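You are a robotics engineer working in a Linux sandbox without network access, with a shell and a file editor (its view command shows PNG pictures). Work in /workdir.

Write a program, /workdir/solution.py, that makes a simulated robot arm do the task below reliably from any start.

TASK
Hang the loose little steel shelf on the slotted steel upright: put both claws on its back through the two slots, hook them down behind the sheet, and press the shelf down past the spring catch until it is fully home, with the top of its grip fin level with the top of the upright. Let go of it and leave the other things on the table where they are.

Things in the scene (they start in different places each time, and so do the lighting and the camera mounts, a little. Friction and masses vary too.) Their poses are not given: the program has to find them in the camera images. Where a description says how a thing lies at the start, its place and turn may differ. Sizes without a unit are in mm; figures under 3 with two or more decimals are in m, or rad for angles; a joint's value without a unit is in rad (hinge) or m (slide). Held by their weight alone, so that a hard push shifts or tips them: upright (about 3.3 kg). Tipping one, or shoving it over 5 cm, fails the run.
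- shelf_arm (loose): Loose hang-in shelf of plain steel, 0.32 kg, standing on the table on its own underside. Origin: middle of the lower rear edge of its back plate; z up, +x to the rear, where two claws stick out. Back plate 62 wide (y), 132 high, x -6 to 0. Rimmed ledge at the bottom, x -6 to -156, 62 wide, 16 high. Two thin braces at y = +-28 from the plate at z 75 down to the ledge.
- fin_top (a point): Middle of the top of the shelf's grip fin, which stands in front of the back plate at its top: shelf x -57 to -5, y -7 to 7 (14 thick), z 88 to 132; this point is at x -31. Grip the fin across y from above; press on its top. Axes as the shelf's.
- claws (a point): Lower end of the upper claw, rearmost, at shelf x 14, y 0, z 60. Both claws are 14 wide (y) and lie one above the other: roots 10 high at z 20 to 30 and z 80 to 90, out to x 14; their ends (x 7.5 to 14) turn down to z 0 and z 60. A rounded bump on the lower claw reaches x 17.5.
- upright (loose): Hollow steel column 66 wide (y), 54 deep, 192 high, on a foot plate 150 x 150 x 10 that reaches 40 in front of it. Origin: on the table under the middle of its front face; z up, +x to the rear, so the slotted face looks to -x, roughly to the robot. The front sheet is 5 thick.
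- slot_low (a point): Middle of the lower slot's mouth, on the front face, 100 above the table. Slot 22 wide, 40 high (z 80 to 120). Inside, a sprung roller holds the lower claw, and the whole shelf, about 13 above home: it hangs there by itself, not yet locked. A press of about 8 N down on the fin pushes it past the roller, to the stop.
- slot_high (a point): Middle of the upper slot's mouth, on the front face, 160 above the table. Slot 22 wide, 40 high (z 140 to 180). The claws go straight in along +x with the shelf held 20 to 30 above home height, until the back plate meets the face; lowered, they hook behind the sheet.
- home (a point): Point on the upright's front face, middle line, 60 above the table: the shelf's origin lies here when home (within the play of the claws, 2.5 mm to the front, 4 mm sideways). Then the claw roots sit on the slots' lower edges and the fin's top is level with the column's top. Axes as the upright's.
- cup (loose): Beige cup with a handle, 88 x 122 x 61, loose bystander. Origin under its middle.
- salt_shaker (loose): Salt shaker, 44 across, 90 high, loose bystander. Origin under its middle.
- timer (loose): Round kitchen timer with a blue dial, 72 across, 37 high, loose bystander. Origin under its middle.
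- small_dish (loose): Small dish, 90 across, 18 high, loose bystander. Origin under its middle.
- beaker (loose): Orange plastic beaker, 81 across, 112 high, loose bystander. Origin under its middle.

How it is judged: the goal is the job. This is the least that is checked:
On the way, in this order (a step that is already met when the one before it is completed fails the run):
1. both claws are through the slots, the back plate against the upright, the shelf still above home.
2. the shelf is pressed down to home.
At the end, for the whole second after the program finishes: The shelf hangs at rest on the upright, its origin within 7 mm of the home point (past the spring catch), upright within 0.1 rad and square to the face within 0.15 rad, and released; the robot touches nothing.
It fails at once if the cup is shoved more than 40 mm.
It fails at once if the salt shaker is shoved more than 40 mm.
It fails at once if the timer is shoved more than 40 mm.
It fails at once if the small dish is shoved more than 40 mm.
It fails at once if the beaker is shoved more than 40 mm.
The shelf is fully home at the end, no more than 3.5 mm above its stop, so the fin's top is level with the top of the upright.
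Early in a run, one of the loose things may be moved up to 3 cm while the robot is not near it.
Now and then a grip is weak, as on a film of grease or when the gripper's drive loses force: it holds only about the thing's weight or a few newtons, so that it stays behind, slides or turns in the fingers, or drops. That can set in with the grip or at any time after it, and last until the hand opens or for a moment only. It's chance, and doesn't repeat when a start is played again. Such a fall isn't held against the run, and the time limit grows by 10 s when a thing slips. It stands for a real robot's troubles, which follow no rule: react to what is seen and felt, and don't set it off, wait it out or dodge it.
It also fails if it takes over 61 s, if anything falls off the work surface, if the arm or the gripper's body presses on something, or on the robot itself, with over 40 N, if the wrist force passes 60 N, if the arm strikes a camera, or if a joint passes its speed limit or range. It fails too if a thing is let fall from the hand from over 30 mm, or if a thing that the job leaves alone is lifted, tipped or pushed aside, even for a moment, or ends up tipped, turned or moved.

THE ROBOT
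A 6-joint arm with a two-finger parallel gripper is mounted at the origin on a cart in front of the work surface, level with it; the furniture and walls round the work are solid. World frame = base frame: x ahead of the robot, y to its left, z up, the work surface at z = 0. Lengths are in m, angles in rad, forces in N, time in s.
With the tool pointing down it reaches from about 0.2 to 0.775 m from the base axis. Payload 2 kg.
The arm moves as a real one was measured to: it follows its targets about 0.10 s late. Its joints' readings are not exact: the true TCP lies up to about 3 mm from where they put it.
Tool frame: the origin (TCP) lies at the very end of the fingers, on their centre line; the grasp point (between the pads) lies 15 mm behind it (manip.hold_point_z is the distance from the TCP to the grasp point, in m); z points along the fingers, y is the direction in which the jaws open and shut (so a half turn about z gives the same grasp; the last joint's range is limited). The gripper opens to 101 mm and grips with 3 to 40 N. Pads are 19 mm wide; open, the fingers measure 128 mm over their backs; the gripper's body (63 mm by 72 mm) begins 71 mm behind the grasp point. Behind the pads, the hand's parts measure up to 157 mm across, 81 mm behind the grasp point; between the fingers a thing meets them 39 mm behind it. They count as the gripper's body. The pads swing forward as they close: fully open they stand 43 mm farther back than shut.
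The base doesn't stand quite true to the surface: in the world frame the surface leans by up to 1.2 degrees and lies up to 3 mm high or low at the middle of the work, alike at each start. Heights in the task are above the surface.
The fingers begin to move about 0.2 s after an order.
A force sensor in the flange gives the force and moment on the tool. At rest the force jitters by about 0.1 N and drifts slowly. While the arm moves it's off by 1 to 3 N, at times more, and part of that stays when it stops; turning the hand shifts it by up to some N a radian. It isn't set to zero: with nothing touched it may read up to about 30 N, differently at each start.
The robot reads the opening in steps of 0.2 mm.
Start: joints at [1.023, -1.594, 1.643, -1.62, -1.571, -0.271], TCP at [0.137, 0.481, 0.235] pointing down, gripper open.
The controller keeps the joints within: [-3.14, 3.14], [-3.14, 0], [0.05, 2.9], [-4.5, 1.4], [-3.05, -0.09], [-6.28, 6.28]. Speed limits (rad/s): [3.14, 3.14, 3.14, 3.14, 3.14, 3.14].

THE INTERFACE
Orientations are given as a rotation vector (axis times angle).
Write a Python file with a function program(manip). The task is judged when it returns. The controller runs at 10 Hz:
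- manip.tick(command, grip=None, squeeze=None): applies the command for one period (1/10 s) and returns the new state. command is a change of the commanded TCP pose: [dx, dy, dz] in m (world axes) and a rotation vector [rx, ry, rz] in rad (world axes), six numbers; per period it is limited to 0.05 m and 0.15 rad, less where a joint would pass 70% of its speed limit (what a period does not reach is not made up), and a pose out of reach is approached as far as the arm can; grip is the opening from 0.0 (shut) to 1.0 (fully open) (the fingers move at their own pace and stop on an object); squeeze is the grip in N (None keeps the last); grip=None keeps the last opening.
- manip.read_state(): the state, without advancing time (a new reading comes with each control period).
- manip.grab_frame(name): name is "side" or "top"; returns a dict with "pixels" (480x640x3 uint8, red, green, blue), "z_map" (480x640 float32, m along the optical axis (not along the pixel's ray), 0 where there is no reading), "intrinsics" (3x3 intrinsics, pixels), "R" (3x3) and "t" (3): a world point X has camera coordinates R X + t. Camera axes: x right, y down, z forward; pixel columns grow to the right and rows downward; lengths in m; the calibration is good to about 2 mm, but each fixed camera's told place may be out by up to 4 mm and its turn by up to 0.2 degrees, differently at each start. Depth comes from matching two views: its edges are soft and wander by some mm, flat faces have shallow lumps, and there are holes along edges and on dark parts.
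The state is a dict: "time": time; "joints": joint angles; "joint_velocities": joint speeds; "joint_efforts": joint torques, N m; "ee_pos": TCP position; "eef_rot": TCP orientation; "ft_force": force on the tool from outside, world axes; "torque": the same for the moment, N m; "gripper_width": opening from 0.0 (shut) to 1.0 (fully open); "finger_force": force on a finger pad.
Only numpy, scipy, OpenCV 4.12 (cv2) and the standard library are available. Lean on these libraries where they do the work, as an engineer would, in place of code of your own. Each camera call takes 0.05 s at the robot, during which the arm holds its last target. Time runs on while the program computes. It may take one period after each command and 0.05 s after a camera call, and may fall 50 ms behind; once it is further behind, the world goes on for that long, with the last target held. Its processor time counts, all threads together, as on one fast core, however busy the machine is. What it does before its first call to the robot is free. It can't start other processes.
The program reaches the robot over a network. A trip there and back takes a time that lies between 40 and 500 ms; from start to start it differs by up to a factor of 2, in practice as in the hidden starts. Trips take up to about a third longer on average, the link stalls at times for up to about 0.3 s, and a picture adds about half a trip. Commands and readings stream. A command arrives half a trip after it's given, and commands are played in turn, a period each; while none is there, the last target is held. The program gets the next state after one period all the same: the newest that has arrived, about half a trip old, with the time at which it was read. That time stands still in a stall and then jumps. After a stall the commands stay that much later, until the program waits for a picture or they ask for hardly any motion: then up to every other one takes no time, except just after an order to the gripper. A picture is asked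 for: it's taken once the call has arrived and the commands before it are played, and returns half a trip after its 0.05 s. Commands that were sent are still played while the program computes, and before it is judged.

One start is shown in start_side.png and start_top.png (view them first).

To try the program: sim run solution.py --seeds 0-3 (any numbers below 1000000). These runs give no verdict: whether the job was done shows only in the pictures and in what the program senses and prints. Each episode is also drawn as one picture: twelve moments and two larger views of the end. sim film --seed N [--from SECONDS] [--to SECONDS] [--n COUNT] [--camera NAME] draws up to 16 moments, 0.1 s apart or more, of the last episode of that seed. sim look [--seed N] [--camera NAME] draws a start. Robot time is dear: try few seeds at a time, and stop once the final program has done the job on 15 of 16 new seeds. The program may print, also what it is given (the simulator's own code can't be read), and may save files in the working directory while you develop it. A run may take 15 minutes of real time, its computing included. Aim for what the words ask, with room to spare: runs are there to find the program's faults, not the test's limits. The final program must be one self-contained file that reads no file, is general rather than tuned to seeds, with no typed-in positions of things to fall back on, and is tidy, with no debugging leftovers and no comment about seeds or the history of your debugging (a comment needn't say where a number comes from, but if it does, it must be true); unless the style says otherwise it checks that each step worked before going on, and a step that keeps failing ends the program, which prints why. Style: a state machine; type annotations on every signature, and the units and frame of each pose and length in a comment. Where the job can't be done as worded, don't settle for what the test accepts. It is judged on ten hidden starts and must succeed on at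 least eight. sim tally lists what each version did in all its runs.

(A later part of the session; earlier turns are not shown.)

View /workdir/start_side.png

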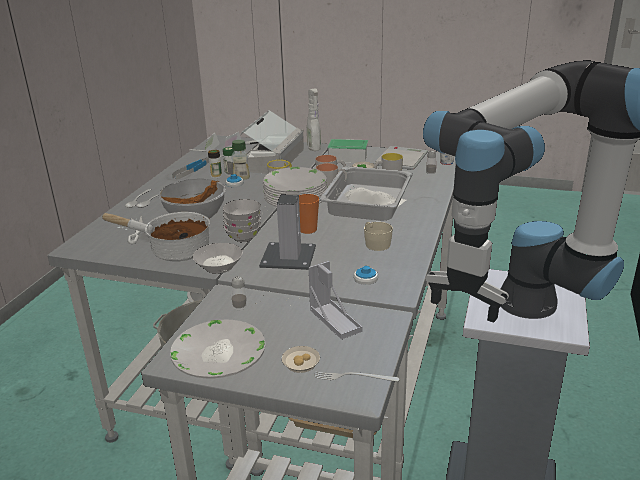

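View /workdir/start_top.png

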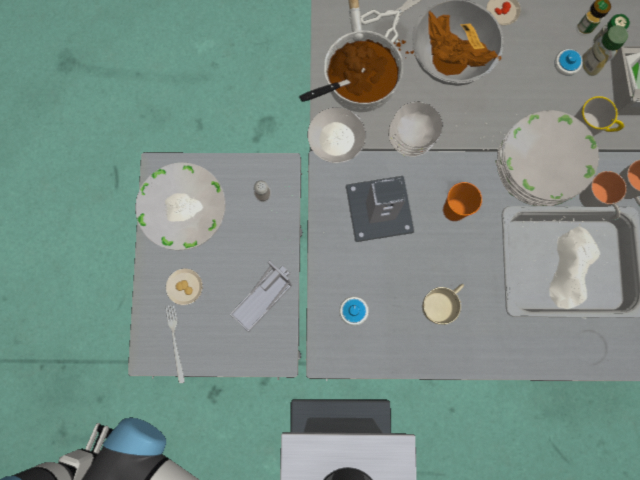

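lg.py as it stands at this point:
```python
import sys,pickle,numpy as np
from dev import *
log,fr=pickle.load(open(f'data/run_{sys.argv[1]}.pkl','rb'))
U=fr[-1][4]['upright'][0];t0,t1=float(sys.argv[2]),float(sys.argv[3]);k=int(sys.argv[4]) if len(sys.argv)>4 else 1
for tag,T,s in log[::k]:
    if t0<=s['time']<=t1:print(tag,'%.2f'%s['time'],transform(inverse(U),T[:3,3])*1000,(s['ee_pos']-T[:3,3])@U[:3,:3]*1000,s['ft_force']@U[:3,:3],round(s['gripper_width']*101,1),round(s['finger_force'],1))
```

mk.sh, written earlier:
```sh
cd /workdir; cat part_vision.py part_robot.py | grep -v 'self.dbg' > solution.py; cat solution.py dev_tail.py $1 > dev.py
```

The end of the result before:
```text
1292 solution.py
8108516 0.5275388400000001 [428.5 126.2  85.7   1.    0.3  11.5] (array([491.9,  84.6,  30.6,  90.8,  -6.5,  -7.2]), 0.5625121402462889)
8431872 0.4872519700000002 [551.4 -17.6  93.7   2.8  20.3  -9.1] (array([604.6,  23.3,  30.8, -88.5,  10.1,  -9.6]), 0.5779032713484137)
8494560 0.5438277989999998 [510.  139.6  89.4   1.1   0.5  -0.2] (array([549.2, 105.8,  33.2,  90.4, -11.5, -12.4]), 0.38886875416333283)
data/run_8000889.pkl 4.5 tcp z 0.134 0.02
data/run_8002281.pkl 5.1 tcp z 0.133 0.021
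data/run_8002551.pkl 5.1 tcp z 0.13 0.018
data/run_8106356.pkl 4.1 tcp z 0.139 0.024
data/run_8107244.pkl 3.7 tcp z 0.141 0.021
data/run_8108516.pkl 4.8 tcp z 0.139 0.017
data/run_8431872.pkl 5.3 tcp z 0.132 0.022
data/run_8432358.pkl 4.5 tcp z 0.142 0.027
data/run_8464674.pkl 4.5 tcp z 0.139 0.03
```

```bash
cd /workdir; grep -c '^def \|^class ' solution.py; grep '^def \|^class ' solution.py | cut -d'(' -f1 | sort | uniq -d; cat > h_miss.py <<'E'
def HOOKS(job):
    m=job.steps[State.MEASURE];c=[0]
    def meas():
        r=m();job.held=job.held@make_pose((0,-.006,0));return r
    job.steps[State.MEASURE]=meas
    p=job.steps[State.PRESS]
    def press():
        c[0]+=1
        if c[0]==1:
            job.robot.set_opening(0.);job.robot.move(job.press_pose(.05),.12);return State.VERIFY
        return p()
    job.steps[State.PRESS]=press
E
sh mk.sh h_miss.py; sim run dev.py --seeds 18-18; sed -i "s/^CASES=.*/CASES=[('MEASURE',3,999)]/" h_weak.py; sh mk.sh h_weak.py; sim run dev.py --seeds 19-19
```

```text
49
seed 18: ran (38.78 s, 1.43 s of it while the program computed)
  peaks (forces smoothed over 0.04 s; joint_speed as a share of its limit): {'wrist_N': 33.27, 'joint_speed': 0.39}
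  printed:
    0.2 SURVEY>HOVER id 9192054 S[ 533.5  183.     4.7 -100.3] U[667.7 -81.4 -11.8]
    6.6 GRIP>LIFT  S[ 533.5  183.     4.7 -100.3] U[667.7 -81.4 -11.8]
    8.1 CHECK_GRIP>CARRY 
    12.9 MEASURE>LINE_UP inhand [ 4.9  4.9 -1.4  0.  -0.2 -0.1] U[683.6 -82.9 -11.7]
    14.8 LINE_UP>INSERT inhand [ 7.4 -1.1 -5.8  0.   0.4 -0.1]
    19.7 INSERT>HOOK inhand [ 7.  -1.1 -5.5  0.   0.2 -0.1] at [ 4.1 -0.9 24.6]
    22.1 HOOK>RELEASE hung [ 2.6 -1.   8.8 -0.1  0.2 -0. ]
    26.9 s: the shelf is not fully home
    28.8 VERIFY>PRESS hung [-1.1  4.4 10.7 -0.  -0.3  0. ]
    The shelf is home: seen -2.7 mm from its stop.
    37.3 VERIFY>DONE hung [-0.7  4.2 -2.7  0.  -0.3 -0.2]
seed 18 drawn, picture: /workdir/pics/film_27_18.png
1 run
seed 19: ran (50.31 s, 1.9 s of it while the program computed)
  peaks (forces smoothed over 0.04 s; joint_speed as a share of its limit): {'wrist_N': 26.98, 'joint_speed': 0.48}
  printed:
    INJECT MEASURE 3 999
    0.4 SURVEY>HOVER id 9241904 S[ 463.6 -263.5   -2.7  -83.5] U[590.7  15.4   0.6]
    7.4 GRIP>LIFT  S[ 463.6 -263.5   -2.7  -83.5] U[590.7  15.4   0.6]
    8.9 CHECK_GRIP>CARRY 
    13.5 MEASURE>LINE_UP inhand [ 36.9   5.1   8.7  -0.  -14.2   0. ] U[562.2  16.1   0.9]
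    13.5 s: the shelf has slid too far in the fingers
    13.5 LINE_UP>SET_DOWN inhand [ 36.9   5.1   8.7  -0.  -14.2   0. ]
    18.5 SET_DOWN>RETREAT 
    22.1 SURVEY>HOVER id 9241904 S[459.   86.7   4.3   0.9] U[562.2  16.1   0.9]
    27.6 GRIP>LIFT  S[459.   86.7   4.3   0.9] U[562.2  16.1   0.9]
    29.0 CHECK_GRIP>CARRY 
    32.1 MEASURE>LINE_UP inhand [ 0.7  4.5 -2.   0.   0.   0.1] U[562.2  16.1   0.9]
    33.8 LINE_UP>INSERT inhand [ 0.4  4.5 -2.4  0.  -0.1  0.1]
    37.7 INSERT>HOOK inhand [ 0.4  4.5 -2.6  0.  -0.   0.1] at [ 1.9  0.  24.4]
    39.7 HOOK>RELEASE hung [-0.9 -0.   8.6 -0.   1.1 -0. ]
    The shelf is home: seen -2.1 mm from its stop.
    48.9 VERIFY>DONE hung [ 0.   0.9 -2.1 -0.  -0.8  0. ]
seed 19 drawn, picture: /workdir/pics/film_28_19.png
1 run
```

```bash
cd /workdir; python3 lg.py 9192054 15.5 20 3; cat > h_miss.py <<'E'
def HOOKS(job):
    ENTRY_OFFSETS[0]=(.010,0)
E
sh mk.sh h_miss.py; sim run dev.py --seeds 20-20
```

```text
INSERT 15.69 [-62.4   1.  186.4] [-0.2  0.  -0.4] [ 0.2 -8.3 -3.3] 13.0 35.9
INSERT 15.98 [-60.    1.  186.4] [-2.   0.  -0.3] [ 0.6 -8.3 -2.9] 13.0 35.9
INSERT 16.29 [-56.9   1.  186.4] [-1.9  0.  -0.4] [ 1.1 -7.4 -2.9] 13.0 35.9
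INSERT 16.59 [-53.8   1.  186.4] [-1.7  0.  -0.3] [ 0.5 -8.6 -2.7] 13.0 35.9
INSERT 16.89 [-48.4   1.  186.4] [-4.1 -0.  -0.4] [-1.3 -8.6 -2.3] 13.0 35.9
INSERT 17.19 [-44.4   1.  186.4] [-2.  -0.8 -0.6] [ -0.4 -11.6  -4.4] 13.0 35.6
INSERT 17.49 [-43.2   1.  186.4] [-1.3 -0.8 -0.6] [  0.2 -12.   -5.5] 13.0 35.6
INSERT 17.79 [-41.7   1.  186.4] [-1.2 -0.8 -0.6] [ -0.9 -12.5  -4.1] 13.0 35.8
INSERT 18.09 [-40.1   1.  186.4] [-1.2 -0.8 -0.6] [ -0.5 -13.   -3.9] 13.0 35.9
INSERT 18.38 [-38.6   1.  186.4] [-1.2 -0.9 -0.6] [ -0.3 -13.6  -4.3] 13.0 35.9
INSERT 18.68 [-37.1   1.  186.4] [-1.2 -0.9 -0.6] [ -0.5 -13.5  -3.6] 13.0 35.9
INSERT 18.99 [-36.4   1.  186.4] [-0.5 -0.8 -0.6] [ -0.9 -12.2  -4.1] 13.0 35.9
INSERT 19.29 [-36.4   1.  186.4] [-0.4 -0.8 -0.6] [ -0.5 -11.8  -3.9] 13.0 35.9
INSERT 19.58 [-36.4   1.  186.4] [-0.4 -0.7 -0.6] [ -0.9 -12.   -3.9] 13.0 35.9
seed 20: ran (34.77 s, 1.49 s of it while the program computed)
  peaks (forces smoothed over 0.04 s; joint_speed as a share of its limit): {'wrist_N': 32.41, 'joint_speed': 0.5}
  printed:
    0.2 SURVEY>HOVER id 9310818 S[459.6 289.7   5.  118.2] U[547.8  10.3   0.8]
    7.0 GRIP>LIFT  S[440.9 280.2   5.  118.2] U[547.8  10.3   0.8]
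    8.4 CHECK_GRIP>CARRY 
    13.0 MEASURE>LINE_UP inhand [ 2.7 -5.7 -0.5 -0.   0.1 -0.1] U[547.8  10.3   0.8]
    14.7 LINE_UP>INSERT inhand [ 1.7 -5.7 -0.5  0.   0.2 -0.1]
    16.9 s: the claws did not go into the slots
    16.9 INSERT>WITHDRAW inhand [-1.3 -5.7 -1.8  0.   1.7 -0.1] at [-17.3  10.1  23.1]
    17.6 WITHDRAW>LINE_UP 
    18.5 LINE_UP>INSERT inhand [ 0.1 -5.7 -1.   0.   0.9 -0.1]
    22.2 INSERT>HOOK inhand [ 0.3 -5.7 -1.1  0.   1.  -0.1] at [ 1.5  3.  24.5]
    24.1 HOOK>RELEASE hung [ 0.9  3.3 10.8 -0.   0.1 -0. ]
    The shelf is home: seen -1.5 mm from its stop.
    33.2 VERIFY>DONE hung [-0.4  2.6 -1.5  0.  -1.  -0.2]
seed 20 drawn, picture: /workdir/pics/film_29_20.png
1 run
```

```bash
cd /workdir; sh mk.sh; sim run solution.py --seeds 100-107
```

```text
seed 100: ran (41.79 s, 1.75 s of it while the program computed)
  peaks (forces smoothed over 0.04 s; joint_speed as a share of its limit): {'wrist_N': 28.74, 'joint_speed': 0.49}
  printed:
    9.0 s: the shelf slipped out of the fingers
    The shelf is home: seen -1.8 mm from its stop.
seed 101: ran (32.78 s, 1.29 s of it while the program computed)
  peaks (forces smoothed over 0.04 s; joint_speed as a share of its limit): {'wrist_N': 29.35, 'joint_speed': 0.4}
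  printed:
    The shelf is home: seen -2.4 mm from its stop.
seed 102: ran (31.57 s, 1.23 s of it while the program computed)
  peaks (forces smoothed over 0.04 s; joint_speed as a share of its limit): {'wrist_N': 24.34, 'joint_speed': 0.36}
  printed:
    The shelf is home: seen -1.6 mm from its stop.
seed 103: ran (31.23 s, 1.36 s of it while the program computed)
  peaks (forces smoothed over 0.04 s; joint_speed as a share of its limit): {'wrist_N': 24.21, 'joint_speed': 0.55}
  printed:
    The shelf is home: seen -1.8 mm from its stop.
seed 104: ran (30.59 s, 1.23 s of it while the program computed)
  peaks (forces smoothed over 0.04 s; joint_speed as a share of its limit): {'wrist_N': 27.56, 'joint_speed': 0.56}
  printed:
    The shelf is home: seen -2.1 mm from its stop.
seed 105: ran (42.45 s, 1.88 s of it while the program computed)
  peaks (forces smoothed over 0.04 s; joint_speed as a share of its limit): {'wrist_N': 26.04, 'joint_speed': 0.42}
  printed:
    7.9 s: the grip is weak
    The shelf is home: seen -0.6 mm from its stop.
seed 106: ran (40.38 s, 1.97 s of it while the program computed)
  peaks (forces smoothed over 0.04 s; joint_speed as a share of its limit): {'wrist_N': 27.28, 'joint_speed': 0.37}
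  printed:
    8.0 s: the shelf slipped out of the fingers
    The shelf is home: seen -0.8 mm from its stop.
seed 107: ran (31.31 s, 1.14 s of it while the program computed)
  peaks (forces smoothed over 0.04 s; joint_speed as a share of its limit): {'wrist_N': 23.98, 'joint_speed': 0.37}
  printed:
    The shelf is home: seen -1.8 mm from its stop.
seed 100 drawn, picture: /workdir/pics/film_37_100.png
seed 101 drawn, picture: /workdir/pics/film_37_101.png
seed 102 drawn, picture: /workdir/pics/film_37_102.png
seed 103 drawn, picture: /workdir/pics/film_37_103.png
seed 104 drawn, picture: /workdir/pics/film_37_104.png
seed 105 drawn, picture: /workdir/pics/film_37_105.png
seed 106 drawn, picture: /workdir/pics/film_37_106.png
seed 107 drawn, picture: /workdir/pics/film_37_107.png
8 run
```

```bash
cd /workdir; sim run solution.py --seeds 108-115; sim tally; python3 -c "
import cv2,numpy as np,glob
o=[]
for k in range(100,116):
    im=cv2.imread(sorted(glob.glob(f'pics/film_*_{k}.png'))[-1])[675:]
    c=cv2.resize(im[130:280,810:1000],None,fx=2.5,fy=2.5,interpolation=cv2.INTER_CUBIC);o.append(cv2.putText(c,str(k),(5,25),0,.9,(0,0,255),2))
cv2.imwrite('m.png',np.vstack([np.hstack(o[i:i+4]) for i in range(0,16,4)]))"
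```

View /workdir/m.png

```text
seed 108: ran (41.78 s, 1.62 s of it while the program computed)
  peaks (forces smoothed over 0.04 s; joint_speed as a share of its limit): {'wrist_N': 32.73, 'joint_speed': 0.39}
  printed:
    8.5 s: the grip is weak
    The shelf is home: seen -1.4 mm from its stop.
seed 109: ran (31.67 s, 1.21 s of it while the program computed)
  peaks (forces smoothed over 0.04 s; joint_speed as a share of its limit): {'wrist_N': 23.7, 'joint_speed': 0.4}
  printed:
    The shelf is home: seen -1.4 mm from its stop.
seed 110: ran (43.85 s, 1.65 s of it while the program computed)
  peaks (forces smoothed over 0.04 s; joint_speed as a share of its limit): {'wrist_N': 23.89, 'joint_speed': 0.44}
  printed:
    6.6 s: the grip is weak
    The shelf is home: seen -1.2 mm from its stop.
seed 111: ran (31.32 s, 1.23 s of it while the program computed)
  peaks (forces smoothed over 0.04 s; joint_speed as a share of its limit): {'wrist_N': 26.85, 'joint_speed': 0.38}
  printed:
    The shelf is home: seen -1.4 mm from its stop.
seed 112: ran (32.9 s, 1.26 s of it while the program computed)
  peaks (forces smoothed over 0.04 s; joint_speed as a share of its limit): {'wrist_N': 23.92, 'joint_speed': 0.41}
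  printed:
    The shelf is home: seen -1.9 mm from its stop.
seed 113: ran (31.79 s, 1.32 s of it while the program computed)
  peaks (forces smoothed over 0.04 s; joint_speed as a share of its limit): {'wrist_N': 27.38, 'joint_speed': 0.41}
  printed:
    The shelf is home: seen -1.6 mm from its stop.
seed 114: ran (32.17 s, 1.26 s of it while the program computed)
  peaks (forces smoothed over 0.04 s; joint_speed as a share of its limit): {'wrist_N': 35.07, 'joint_speed': 0.39}
  printed:
    The shelf is home: seen -2.0 mm from its stop.
seed 115: ran (30.08 s, 1.14 s of it while the program computed)
  peaks (forces smoothed over 0.04 s; joint_speed as a share of its limit): {'wrist_N': 29.45, 'joint_speed': 0.35}
  printed:
    The shelf is home: seen -2.7 mm from its stop.
seed 108 drawn, picture: /workdir/pics/film_45_108.png
seed 109 drawn, picture: /workdir/pics/film_45_109.png
seed 110 drawn, picture: /workdir/pics/film_45_110.png
seed 111 drawn, picture: /workdir/pics/film_45_111.png
seed 112 drawn, picture: /workdir/pics/film_45_112.png
seed 113 drawn, picture: /workdir/pics/film_45_113.png
seed 114 drawn, picture: /workdir/pics/film_45_114.png
seed 115 drawn, picture: /workdir/pics/film_45_115.png
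8 run
version 1, cap.py: 4 runs, on seeds 0-3; peak wrist force 0 N, highest fall 0 mm, largest shift of a thing to be left alone 0 mm
version 2, exp.py: 2 runs, on seeds 0-1; peak wrist force 63 N, highest fall 0 mm, largest shift of a thing to be left alone 0 mm
version 3, dev.py: 2 runs, on seeds 0-1; peak wrist force 33 N, highest fall 2 mm, largest shift of a thing to be left alone 0 mm
version 4, dev.py: 6 runs, on seeds 2-7; peak wrist force 36 N, highest fall 2 mm, largest shift of a thing to be left alone 0 mm
version 5, dev.py: 4 runs, on seeds 8-11; peak wrist force 34 N, highest fall 58 mm, largest shift of a thing to be left alone 35 mm
version 6, dev.py: 6 runs, on seeds 12-17; peak wrist force 30 N, highest fall 59 mm, largest shift of a thing to be left alone 6 mm
version 7, dev.py: 2 runs, on seeds 12,17; peak wrist force 33 N, highest fall 59 mm, largest shift of a thing to be left alone 4 mm
version 8, dev.py: 1 runs, on seeds 18; peak wrist force 33 N, highest fall 2 mm, largest shift of a thing to be left alone 0 mm
version 9, dev.py: 1 runs, on seeds 19; peak wrist force 27 N, highest fall 3 mm, largest shift of a thing to be left alone 0 mm
version 10, dev.py: 1 runs, on seeds 20; peak wrist force 32 N, highest fall 2 mm, largest shift of a thing to be left alone 0 mm
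version 11, solution.py as it stands: 16 runs, on seeds 100-115; peak wrist force 35 N, highest fall 44 mm, largest shift of a thing to be left alone 0 mm
```

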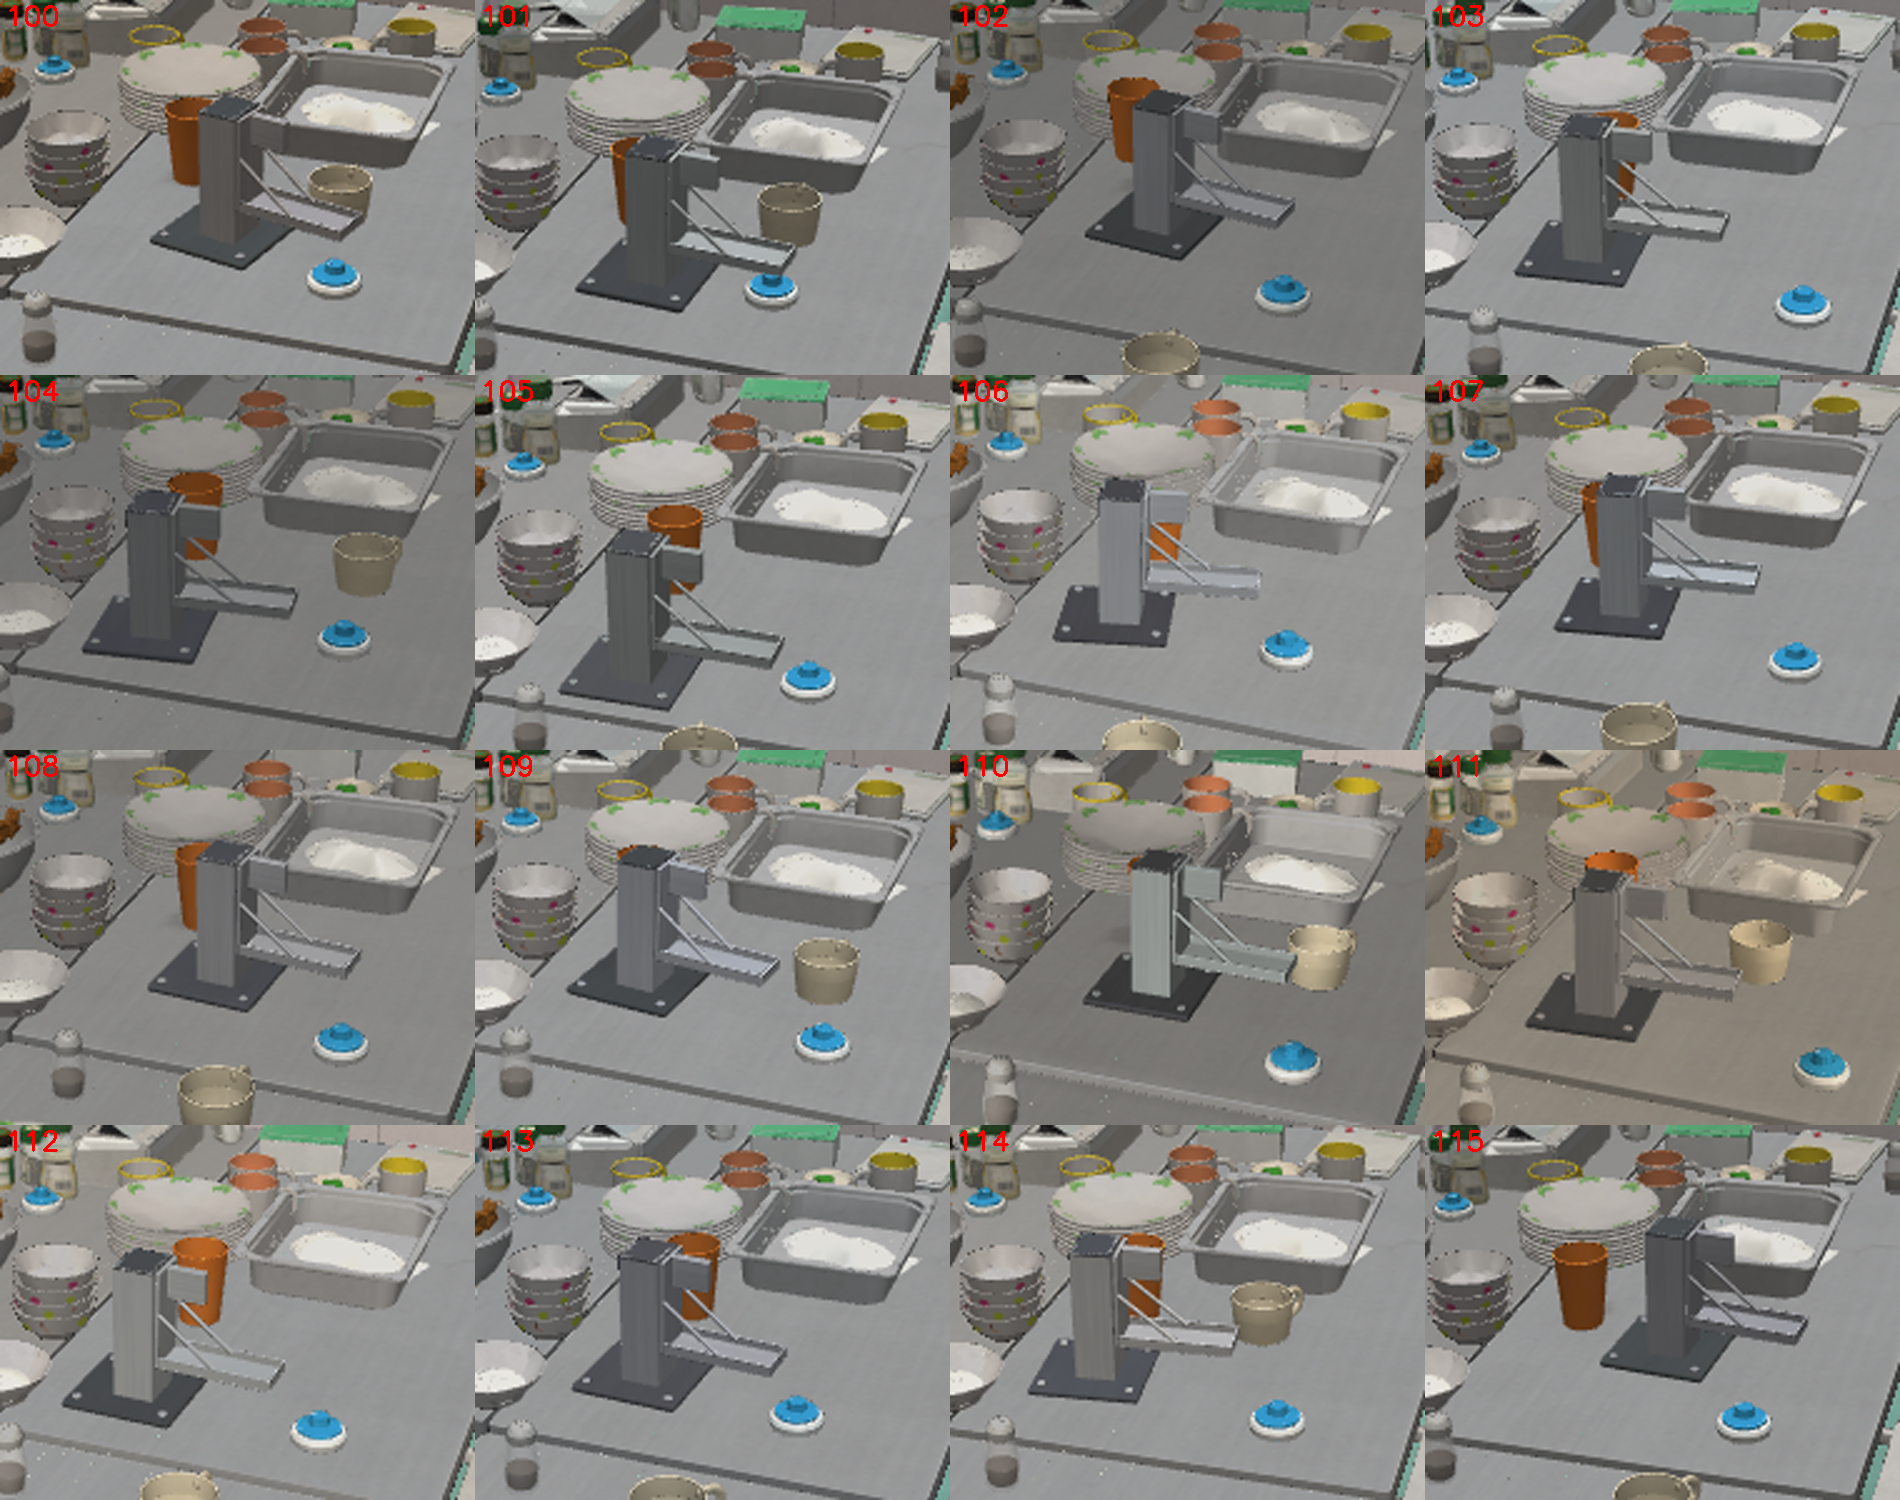

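```bash
cd /workdir; fs=""; for a in "100 8.2 9.3" "106 7.2 8.3" "105 7 12.5" "108 7.5 13" "110 6 11.5"; do set -- $a; fs="$fs $(sim film --seed $1 --from $2 --to $3 --n 12 --camera side | awk '{print $2}')"; done; python3 - $fs <<'E'
import cv2,numpy as np,sys,ast
o=[]
for f in sys.argv[1:]:
    im=cv2.imread(f);o.append(np.hstack([cv2.resize(im[r*225+60:r*225+170,c*300+125:c*300+205],None,fx=2.2,fy=2.2,interpolation=cv2.INTER_CUBIC) for r in range(3) for c in range(4)]))
cv2.imwrite('m.png',np.vstack(o))
src=open('solution.py').read();t=ast.parse(src)
for n in ast.walk(t):
    if isinstance(n,ast.FunctionDef) and (n.returns is None or any(a.annotation is None and a.arg not in('self','cls') for a in n.args.args)):print('unannotated',n.name)
import re
for name in re.findall(r'^\s*def (\w+)|^([A-Z_]+) =',src,re.M):
    name=''.join(name)
    if len(re.findall(r'\b'+name+r'\b',src))<2:print('unused',name)
E
grep -n -i 'seed\|dbg\|debug\|open(\|pickle' solution.py; grep -n 'import' solution.py
```

View /workdir/m.png

```text
unused __post_init__
unused program
11:from __future__ import annotations
13:import itertools
14:from collections import Counter
15:from collections.abc import Callable, Sequence
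16:from dataclasses import dataclass, field, replace
17:from enum import Enum, auto
18:from operator import itemgetter
19:from typing import Any
21:import cv2
22:import numpy as np
23:from scipy.spatial import ConvexHull
24:from scipy.spatial.transform import Rotation
```

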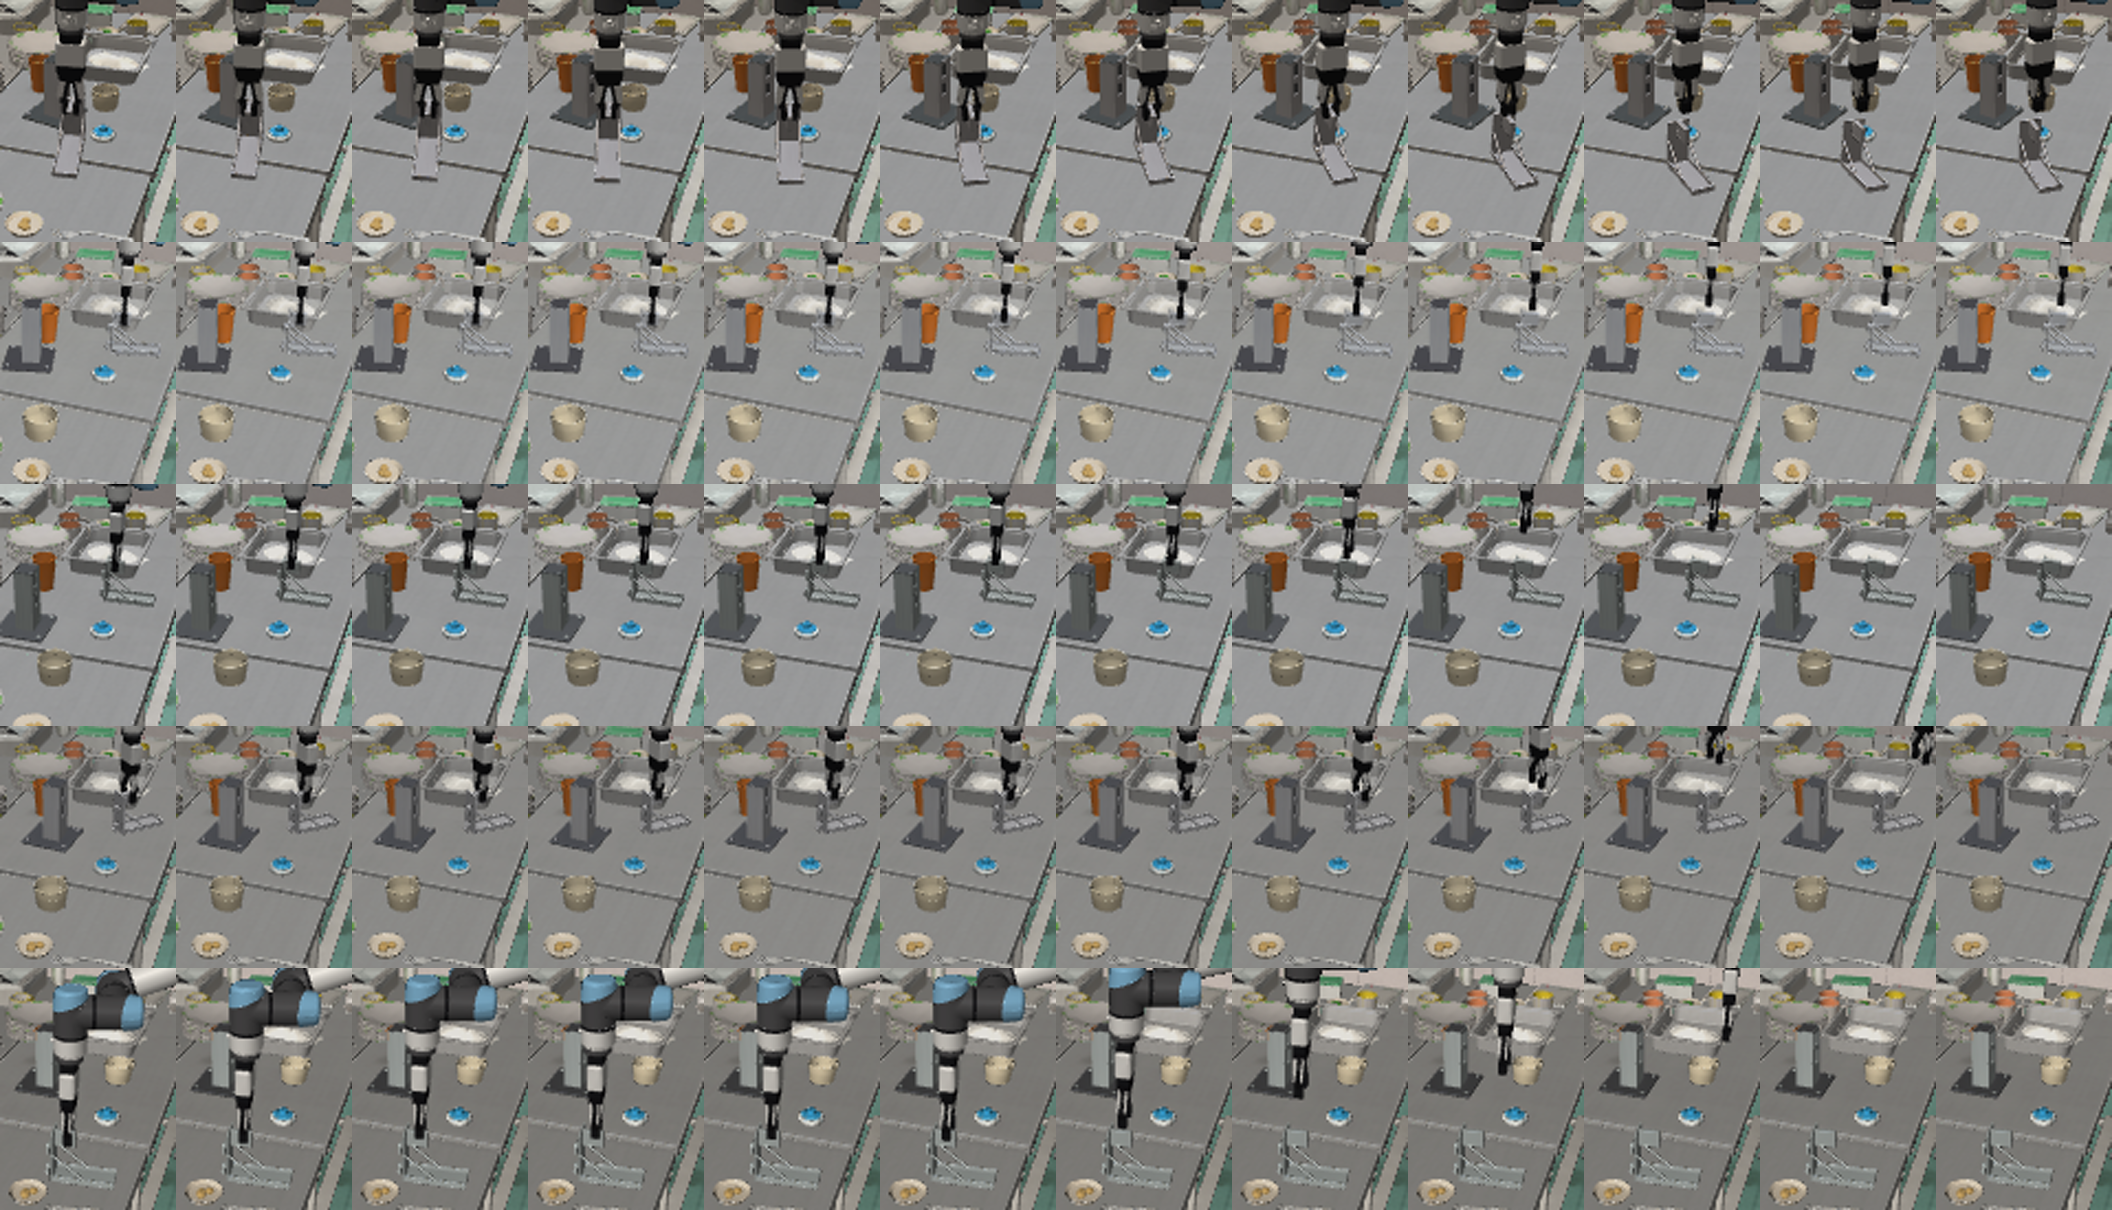

